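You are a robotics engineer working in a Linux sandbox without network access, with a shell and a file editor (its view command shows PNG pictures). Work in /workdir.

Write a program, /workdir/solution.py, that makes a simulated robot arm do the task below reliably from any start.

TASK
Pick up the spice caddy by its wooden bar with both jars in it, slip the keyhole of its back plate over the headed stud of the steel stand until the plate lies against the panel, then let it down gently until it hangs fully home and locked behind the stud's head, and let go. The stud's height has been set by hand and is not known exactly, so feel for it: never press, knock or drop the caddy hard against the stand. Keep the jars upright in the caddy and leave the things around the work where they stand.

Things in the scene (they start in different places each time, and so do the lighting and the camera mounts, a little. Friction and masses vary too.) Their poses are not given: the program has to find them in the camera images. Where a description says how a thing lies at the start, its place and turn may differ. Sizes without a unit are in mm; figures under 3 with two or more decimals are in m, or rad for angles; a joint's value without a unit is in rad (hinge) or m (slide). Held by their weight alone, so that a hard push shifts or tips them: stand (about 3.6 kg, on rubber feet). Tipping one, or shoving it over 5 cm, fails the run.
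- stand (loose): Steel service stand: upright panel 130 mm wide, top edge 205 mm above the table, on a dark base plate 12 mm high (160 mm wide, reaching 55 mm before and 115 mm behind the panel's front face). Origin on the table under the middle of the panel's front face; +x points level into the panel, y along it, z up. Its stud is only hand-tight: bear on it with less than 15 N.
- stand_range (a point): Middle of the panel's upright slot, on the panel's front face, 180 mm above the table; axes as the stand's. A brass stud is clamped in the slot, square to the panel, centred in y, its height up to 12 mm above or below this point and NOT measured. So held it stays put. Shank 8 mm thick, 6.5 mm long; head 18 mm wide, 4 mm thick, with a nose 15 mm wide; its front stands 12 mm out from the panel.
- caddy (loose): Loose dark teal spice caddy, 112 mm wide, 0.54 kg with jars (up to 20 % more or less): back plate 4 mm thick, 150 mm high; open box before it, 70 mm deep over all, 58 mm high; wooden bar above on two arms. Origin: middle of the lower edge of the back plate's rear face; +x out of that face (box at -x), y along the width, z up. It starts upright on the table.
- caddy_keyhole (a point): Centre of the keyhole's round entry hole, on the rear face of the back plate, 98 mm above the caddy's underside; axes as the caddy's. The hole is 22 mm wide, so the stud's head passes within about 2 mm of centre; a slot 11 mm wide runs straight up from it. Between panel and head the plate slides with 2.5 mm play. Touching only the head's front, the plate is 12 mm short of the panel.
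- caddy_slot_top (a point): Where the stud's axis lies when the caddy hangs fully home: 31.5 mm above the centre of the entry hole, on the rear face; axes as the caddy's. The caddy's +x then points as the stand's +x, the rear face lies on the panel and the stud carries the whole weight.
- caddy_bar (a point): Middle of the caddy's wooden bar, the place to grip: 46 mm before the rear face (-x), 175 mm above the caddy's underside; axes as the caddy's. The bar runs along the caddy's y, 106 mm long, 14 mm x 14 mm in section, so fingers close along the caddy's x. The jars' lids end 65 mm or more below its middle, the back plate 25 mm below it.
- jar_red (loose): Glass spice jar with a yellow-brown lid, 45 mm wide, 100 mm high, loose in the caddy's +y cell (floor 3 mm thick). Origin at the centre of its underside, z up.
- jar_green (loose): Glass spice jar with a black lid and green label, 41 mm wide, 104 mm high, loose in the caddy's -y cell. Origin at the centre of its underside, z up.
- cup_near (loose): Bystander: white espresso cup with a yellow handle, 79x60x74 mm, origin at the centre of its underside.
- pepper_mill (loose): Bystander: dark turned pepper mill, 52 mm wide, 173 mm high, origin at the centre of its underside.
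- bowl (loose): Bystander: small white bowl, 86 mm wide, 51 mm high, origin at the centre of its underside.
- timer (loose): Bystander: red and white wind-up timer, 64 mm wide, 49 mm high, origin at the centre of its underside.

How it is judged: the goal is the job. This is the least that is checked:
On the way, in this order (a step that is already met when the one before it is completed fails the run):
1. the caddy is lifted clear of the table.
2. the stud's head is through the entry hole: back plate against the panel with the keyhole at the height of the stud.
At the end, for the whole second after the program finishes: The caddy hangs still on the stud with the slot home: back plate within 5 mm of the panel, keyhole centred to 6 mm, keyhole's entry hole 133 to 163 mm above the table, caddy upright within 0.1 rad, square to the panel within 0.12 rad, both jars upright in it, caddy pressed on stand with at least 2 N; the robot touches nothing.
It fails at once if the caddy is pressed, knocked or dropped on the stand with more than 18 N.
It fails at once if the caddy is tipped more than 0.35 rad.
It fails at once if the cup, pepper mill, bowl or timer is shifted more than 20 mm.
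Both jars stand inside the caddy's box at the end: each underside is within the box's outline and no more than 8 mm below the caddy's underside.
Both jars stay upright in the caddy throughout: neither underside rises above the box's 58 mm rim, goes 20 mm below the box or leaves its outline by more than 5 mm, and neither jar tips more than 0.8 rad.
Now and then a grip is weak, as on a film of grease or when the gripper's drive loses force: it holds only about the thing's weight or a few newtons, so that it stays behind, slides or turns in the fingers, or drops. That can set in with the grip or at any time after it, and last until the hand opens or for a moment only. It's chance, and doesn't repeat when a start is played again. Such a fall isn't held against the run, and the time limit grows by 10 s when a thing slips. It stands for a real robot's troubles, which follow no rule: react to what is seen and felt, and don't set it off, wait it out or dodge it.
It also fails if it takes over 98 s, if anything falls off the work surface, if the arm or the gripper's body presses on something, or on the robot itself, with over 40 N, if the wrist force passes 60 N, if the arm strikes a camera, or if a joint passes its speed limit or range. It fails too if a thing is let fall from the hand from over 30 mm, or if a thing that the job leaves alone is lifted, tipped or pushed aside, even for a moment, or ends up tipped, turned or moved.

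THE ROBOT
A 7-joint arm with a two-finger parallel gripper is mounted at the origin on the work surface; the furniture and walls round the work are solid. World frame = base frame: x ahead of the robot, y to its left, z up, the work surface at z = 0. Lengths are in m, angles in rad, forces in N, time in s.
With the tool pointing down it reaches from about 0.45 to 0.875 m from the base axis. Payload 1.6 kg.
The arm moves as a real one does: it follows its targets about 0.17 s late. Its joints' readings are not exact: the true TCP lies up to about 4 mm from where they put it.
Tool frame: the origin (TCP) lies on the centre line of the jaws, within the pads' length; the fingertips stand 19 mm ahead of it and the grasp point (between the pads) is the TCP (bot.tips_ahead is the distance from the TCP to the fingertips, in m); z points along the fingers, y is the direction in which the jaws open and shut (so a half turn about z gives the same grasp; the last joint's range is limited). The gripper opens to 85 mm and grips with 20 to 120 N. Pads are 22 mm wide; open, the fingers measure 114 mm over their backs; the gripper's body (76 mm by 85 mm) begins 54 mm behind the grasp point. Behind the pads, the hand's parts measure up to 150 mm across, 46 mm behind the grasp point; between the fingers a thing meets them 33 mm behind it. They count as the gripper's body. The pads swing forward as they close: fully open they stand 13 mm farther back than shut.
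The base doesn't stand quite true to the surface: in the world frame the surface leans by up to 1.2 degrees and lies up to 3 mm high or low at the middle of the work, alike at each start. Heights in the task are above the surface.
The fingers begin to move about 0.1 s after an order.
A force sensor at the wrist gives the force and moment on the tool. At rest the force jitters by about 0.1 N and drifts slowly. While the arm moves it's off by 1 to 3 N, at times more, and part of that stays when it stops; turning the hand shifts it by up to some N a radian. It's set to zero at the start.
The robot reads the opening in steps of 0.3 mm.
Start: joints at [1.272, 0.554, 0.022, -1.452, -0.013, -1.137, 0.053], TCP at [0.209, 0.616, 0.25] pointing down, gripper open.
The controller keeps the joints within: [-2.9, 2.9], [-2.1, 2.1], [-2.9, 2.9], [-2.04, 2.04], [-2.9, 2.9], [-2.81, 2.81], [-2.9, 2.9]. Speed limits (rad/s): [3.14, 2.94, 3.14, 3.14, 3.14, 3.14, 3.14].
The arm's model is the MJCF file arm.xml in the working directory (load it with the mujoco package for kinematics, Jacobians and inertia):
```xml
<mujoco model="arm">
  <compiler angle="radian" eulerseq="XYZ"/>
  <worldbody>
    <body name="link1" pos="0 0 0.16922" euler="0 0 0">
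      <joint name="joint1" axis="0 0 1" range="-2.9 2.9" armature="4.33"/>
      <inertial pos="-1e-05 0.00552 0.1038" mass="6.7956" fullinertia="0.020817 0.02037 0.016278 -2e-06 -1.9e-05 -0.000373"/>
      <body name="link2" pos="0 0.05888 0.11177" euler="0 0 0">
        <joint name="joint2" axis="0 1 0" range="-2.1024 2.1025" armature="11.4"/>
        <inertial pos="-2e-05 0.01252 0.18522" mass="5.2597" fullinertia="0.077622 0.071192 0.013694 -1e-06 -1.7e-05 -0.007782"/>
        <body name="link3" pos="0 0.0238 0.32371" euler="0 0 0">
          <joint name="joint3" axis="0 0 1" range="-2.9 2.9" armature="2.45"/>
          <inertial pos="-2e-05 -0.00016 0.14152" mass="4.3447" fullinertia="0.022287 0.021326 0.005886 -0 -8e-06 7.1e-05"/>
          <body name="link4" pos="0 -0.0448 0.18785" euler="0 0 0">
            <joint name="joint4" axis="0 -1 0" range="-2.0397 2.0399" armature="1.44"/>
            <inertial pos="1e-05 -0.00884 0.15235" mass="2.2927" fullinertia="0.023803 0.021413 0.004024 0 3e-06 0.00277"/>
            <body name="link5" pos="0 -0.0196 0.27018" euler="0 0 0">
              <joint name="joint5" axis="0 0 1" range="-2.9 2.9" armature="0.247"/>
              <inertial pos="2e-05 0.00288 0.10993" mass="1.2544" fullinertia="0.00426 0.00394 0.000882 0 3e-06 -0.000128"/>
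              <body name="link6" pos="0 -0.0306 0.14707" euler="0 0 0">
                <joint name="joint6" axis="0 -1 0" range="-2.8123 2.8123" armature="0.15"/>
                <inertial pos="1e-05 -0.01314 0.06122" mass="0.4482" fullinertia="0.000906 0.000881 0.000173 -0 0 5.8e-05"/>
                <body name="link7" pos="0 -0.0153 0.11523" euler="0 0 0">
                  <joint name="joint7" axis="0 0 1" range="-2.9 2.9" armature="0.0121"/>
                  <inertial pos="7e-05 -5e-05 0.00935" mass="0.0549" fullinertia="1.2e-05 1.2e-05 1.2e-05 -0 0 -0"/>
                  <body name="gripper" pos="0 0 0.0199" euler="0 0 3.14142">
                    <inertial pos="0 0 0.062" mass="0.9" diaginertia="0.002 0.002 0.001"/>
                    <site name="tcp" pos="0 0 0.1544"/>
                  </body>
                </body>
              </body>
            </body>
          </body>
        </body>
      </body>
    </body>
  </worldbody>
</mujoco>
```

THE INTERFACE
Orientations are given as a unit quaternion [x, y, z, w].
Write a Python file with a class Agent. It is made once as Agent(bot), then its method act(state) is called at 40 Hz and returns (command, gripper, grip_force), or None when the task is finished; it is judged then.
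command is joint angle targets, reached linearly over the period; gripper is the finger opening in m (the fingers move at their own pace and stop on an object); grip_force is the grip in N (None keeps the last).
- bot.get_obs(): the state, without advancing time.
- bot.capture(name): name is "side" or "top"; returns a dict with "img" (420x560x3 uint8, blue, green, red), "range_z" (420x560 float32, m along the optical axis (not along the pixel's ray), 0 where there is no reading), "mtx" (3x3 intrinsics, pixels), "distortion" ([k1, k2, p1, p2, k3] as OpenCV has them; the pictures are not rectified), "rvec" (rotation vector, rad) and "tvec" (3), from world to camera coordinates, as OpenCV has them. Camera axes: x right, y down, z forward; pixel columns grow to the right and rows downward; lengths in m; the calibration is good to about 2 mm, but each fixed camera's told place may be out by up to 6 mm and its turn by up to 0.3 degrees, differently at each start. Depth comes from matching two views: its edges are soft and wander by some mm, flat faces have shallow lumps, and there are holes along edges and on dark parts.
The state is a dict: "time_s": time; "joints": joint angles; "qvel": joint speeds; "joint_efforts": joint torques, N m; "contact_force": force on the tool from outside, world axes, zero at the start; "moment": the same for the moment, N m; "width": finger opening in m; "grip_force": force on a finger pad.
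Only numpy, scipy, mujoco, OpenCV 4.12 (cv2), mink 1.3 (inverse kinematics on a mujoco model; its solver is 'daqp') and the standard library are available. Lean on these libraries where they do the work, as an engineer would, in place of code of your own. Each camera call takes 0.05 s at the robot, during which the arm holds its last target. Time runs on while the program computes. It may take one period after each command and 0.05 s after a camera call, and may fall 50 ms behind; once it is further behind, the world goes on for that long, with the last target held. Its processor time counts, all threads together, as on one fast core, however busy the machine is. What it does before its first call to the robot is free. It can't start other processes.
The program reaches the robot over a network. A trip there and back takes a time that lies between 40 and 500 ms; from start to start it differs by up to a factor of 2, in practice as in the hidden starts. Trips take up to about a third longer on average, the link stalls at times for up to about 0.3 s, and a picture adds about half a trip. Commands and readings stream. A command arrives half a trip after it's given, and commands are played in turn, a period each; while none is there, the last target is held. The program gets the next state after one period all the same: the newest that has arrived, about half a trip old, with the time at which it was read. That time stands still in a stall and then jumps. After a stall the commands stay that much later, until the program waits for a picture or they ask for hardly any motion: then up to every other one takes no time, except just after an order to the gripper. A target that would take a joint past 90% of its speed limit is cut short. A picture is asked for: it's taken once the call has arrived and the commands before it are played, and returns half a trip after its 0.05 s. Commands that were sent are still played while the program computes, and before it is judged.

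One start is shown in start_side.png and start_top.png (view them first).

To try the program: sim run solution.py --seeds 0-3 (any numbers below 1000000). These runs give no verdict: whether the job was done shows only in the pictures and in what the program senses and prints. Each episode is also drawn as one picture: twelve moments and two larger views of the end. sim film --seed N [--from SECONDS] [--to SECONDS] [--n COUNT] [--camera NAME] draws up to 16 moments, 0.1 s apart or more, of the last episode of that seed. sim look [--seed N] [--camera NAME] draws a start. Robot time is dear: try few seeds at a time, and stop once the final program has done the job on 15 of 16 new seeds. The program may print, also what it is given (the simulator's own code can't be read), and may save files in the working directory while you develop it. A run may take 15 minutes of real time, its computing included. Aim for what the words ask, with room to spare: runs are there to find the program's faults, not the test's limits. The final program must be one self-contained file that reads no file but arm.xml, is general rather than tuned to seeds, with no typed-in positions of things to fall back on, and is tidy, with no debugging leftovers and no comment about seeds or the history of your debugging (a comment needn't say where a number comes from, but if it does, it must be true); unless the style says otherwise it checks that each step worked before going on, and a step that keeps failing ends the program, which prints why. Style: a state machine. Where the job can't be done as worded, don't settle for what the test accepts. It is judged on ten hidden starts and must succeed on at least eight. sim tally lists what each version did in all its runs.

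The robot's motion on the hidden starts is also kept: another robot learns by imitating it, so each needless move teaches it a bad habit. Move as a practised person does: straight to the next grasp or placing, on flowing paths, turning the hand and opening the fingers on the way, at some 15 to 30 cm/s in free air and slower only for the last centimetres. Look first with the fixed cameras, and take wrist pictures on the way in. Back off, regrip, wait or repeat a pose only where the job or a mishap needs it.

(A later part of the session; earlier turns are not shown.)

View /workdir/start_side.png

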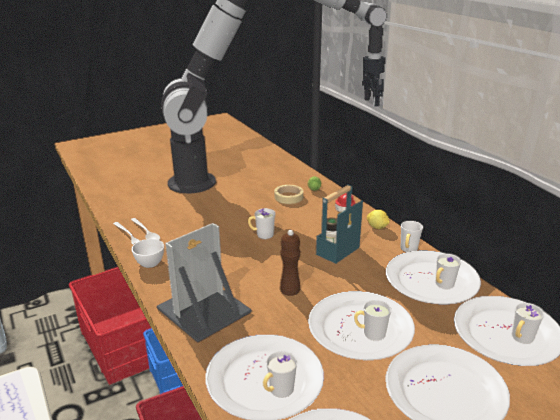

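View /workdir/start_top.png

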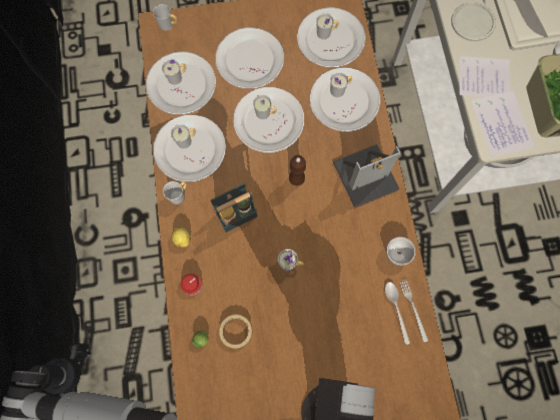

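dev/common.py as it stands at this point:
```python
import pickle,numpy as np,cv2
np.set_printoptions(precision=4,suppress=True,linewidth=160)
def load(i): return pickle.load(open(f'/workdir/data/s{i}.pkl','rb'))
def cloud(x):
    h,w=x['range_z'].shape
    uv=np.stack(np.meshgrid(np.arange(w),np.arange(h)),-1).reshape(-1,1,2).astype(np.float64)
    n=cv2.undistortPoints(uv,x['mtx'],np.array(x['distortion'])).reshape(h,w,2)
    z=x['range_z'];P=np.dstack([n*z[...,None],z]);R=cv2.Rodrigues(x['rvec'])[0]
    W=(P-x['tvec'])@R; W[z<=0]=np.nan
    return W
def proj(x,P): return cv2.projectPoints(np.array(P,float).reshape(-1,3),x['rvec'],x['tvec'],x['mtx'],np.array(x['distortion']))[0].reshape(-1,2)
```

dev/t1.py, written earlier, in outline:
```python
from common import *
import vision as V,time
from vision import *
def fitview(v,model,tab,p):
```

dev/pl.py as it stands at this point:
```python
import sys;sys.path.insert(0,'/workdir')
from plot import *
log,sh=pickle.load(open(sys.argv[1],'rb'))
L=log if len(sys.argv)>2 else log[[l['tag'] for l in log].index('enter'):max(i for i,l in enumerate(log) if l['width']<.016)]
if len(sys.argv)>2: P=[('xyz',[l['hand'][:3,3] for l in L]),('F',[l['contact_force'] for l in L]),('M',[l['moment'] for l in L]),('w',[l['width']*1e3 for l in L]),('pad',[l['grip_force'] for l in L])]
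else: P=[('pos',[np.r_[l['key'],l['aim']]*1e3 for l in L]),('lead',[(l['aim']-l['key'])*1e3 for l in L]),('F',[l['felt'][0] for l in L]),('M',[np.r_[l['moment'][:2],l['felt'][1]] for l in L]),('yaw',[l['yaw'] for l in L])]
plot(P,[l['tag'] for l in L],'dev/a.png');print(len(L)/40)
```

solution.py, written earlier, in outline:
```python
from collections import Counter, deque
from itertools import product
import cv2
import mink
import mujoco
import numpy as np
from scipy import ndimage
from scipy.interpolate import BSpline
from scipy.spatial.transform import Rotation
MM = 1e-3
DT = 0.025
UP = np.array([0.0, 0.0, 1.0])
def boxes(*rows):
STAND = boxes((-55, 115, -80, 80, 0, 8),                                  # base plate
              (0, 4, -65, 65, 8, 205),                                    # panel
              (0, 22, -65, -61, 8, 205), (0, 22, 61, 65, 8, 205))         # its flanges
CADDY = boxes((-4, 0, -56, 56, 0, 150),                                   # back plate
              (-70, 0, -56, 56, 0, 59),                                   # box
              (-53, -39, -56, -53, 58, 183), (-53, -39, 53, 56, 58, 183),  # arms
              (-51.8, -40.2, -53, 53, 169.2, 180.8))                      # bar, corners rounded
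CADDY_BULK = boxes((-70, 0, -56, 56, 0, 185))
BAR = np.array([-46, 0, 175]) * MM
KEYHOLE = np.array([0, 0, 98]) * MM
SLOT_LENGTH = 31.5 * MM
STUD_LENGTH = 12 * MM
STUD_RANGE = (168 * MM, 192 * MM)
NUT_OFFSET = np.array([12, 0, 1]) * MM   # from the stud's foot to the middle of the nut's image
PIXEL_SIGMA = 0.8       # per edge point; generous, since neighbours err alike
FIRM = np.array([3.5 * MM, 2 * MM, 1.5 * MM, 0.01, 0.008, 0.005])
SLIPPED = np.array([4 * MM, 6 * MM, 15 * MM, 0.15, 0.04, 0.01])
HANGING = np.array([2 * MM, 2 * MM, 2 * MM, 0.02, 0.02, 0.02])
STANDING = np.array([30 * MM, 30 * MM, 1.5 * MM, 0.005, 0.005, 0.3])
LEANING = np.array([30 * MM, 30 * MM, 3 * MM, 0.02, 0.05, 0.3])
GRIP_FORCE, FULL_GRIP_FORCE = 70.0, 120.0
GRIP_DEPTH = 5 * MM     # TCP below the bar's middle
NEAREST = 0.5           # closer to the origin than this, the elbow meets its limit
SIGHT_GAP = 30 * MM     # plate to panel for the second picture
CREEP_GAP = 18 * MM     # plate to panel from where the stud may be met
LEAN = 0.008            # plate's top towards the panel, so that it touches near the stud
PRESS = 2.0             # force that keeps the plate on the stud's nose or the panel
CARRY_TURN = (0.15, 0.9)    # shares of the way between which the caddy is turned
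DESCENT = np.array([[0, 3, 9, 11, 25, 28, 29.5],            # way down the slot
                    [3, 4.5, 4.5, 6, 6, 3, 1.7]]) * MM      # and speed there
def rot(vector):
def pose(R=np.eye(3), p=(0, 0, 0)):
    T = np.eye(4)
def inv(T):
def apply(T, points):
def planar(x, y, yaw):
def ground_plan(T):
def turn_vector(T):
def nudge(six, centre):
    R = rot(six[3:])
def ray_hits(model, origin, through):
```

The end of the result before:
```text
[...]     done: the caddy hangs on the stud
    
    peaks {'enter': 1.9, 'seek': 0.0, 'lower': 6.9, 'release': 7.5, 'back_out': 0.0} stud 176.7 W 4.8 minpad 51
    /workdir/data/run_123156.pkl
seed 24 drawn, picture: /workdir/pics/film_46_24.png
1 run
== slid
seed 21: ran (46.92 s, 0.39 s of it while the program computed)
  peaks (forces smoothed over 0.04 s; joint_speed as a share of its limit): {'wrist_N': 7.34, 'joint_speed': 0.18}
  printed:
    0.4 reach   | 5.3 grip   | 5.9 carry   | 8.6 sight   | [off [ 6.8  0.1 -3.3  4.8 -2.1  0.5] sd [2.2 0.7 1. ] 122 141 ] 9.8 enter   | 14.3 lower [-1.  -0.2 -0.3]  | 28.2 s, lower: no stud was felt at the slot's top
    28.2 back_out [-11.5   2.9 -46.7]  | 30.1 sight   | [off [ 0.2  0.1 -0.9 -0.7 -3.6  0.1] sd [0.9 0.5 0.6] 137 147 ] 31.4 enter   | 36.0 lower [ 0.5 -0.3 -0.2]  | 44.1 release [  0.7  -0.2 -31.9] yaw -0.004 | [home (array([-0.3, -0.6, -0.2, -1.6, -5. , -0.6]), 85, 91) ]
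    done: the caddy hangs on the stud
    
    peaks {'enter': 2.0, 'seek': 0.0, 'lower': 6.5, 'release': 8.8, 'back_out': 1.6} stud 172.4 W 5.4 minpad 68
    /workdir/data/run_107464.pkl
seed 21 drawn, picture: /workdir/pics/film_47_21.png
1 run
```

```bash
cd /workdir; cat > dev/t8.py <<'E'
import sys;sys.path.insert(0,'/workdir')
from common import *
import glob
for f in sorted(glob.glob('data/run_*')):
    log,sh=pickle.load(open(f,'rb'));o=[]
    for i in range(1,len(log)):
        if log[i-1]['tag']=='enter' and log[i]['tag'] in('seek','lower'):
            o.append('%s x%.1f lev %s'%(log[i]['tag'],log[i-1]['key'][0]*1e3,[round(1e3*log[j]['felt'][1]/-log[j]['felt'][0][0]) for j in(i,i+4,i+8)]))
    print(f[9:-4],' | '.join(o[:4]))
from solution import *
d=load(10);V={c:View(d[c+'0']) for c in('side','top')};S=Scene(V)
for c,v in V.items():
    P,col=v.cloud();k,on=fit_plane(P[is_wood(col)]);print(c,k,on.mean(),is_wood(col).mean(),apply(S.told[c],S.stand[:3,3])-S.stand[:3,3],turn_vector(S.told[c]))
print(S.table,S.stand,S.caddy_start)
log,sh=pickle.load(open('data/run_152016.pkl','rb'))
from t1 import draw
ims=[]
for c in V:
    for m,T in((STAND,S.stand),(CADDY,S.caddy_start)):
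        e=V[c].match_edges(m,S.told[c]@T,1.5);ims.append(draw(V[c],e,S.told[c]@T))
for st,raw,hand,ih in sh:
    if st in('sight','lower') and len(ims)<8:
        v=View(raw['side']);g=S.held_caddy({'side':v},hand@ih,FIRM);T=S.told['side']@g.pose;ims.append(draw(v,v.match_edges(CADDY,T,1.5,(STAND,S.told['side']@S.stand)),T))
cv2.imwrite('dev/c.png',np.vstack([np.hstack(ims[:4]),np.hstack(ims[4:])]))
E
python dev/t8.py;python dev/pl.py data/run_152016.pkl all; cp dev/a.png dev/b.png; python - <<'E'
import pickle
l,s=pickle.load(open('/workdir/data/run_108431.pkl','rb'));pickle.dump(([e for e in l if e['time_s']<27],s),open('/tmp/x.pkl','wb'))
E
python dev/pl.py /tmp/x.pkl
```

View /workdir/dev/a.png

View /workdir/dev/b.png

View /workdir/dev/c.png

View /workdir/pics/film_43_27.png

```text
10 seek x-8.0 lev [8, -1, -3] | lower x-0.9 lev [-40, -38, -31]
103767 
105396 
107464 lower x-1.1 lev [-3, -7, -7] | lower x0.5 lev [-63, -47, -36]
108431 seek x-8.5 lev [-1, 1, 4] | seek x-9.4 lev [8, 4, 4] | seek x-8.8 lev [1, 5, 2] | seek x-8.6 lev [15, 7, 5]
11 lower x2.0 lev [-53, -54, -43]
110694 lower x-0.1 lev [-45, -44, -42]
115574 lower x1.8 lev [-45, -42, -28]
12 lower x-1.9 lev [-35, -25, -19]
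123156 lower x2.8 lev [-47, -46, -38]
13 lower x-0.6 lev [-49, -48, -48]
14 lower x-0.3 lev [-52, -47, -49]
15 lower x-0.5 lev [-48, -39, -36]
152016 lower x-4.2 lev [-6, -10, -7] | lower x-4.9 lev [-11, -14, -14] | seek x-5.6 lev [-16, -10, -9] | lower x-1.1 lev [-54, -46, -35]
16 lower x0.8 lev [-52, -46, -44]
8 lower x-3.6 lev [-36, -27, -18]
9 lower x-3.5 lev [-63, -55, -48]
95683 seek x-8.7 lev [-5, -7, 0] | lower x-0.2 lev [-44, -42, -40]
side [0.0023 0.0061 0.005 ] 0.8809282795336107 0.5448918306061163 [-0.0022  0.0007  0.003 ] [0.0002 0.0013 0.0006]
top [-0.0028  0.008   0.0057] 0.8533638780229518 0.7725868661401546 [ 0.0008 -0.0024 -0.0014] [-0.0002 -0.0001 -0.0016]
[[ 1.     -0.     -0.0069  0.    ]
 [-0.      1.     -0.0059  0.    ]
 [ 0.0069  0.0059  1.     -0.001 ]
 [ 0.      0.      0.      1.    ]] [[ 0.9774  0.2114 -0.0069  0.6483]
 [-0.2114  0.9774 -0.0059  0.078 ]
 [ 0.0055  0.0072  1.      0.004 ]
 [ 0.      0.      0.      1.    ]] [[ 0.7931 -0.6091 -0.0069  0.6109]
 [ 0.609   0.7931 -0.0059 -0.1144]
 [ 0.009   0.0005  1.      0.0026]
 [ 0.      0.      0.      1.    ]]
51.825
18.3
```

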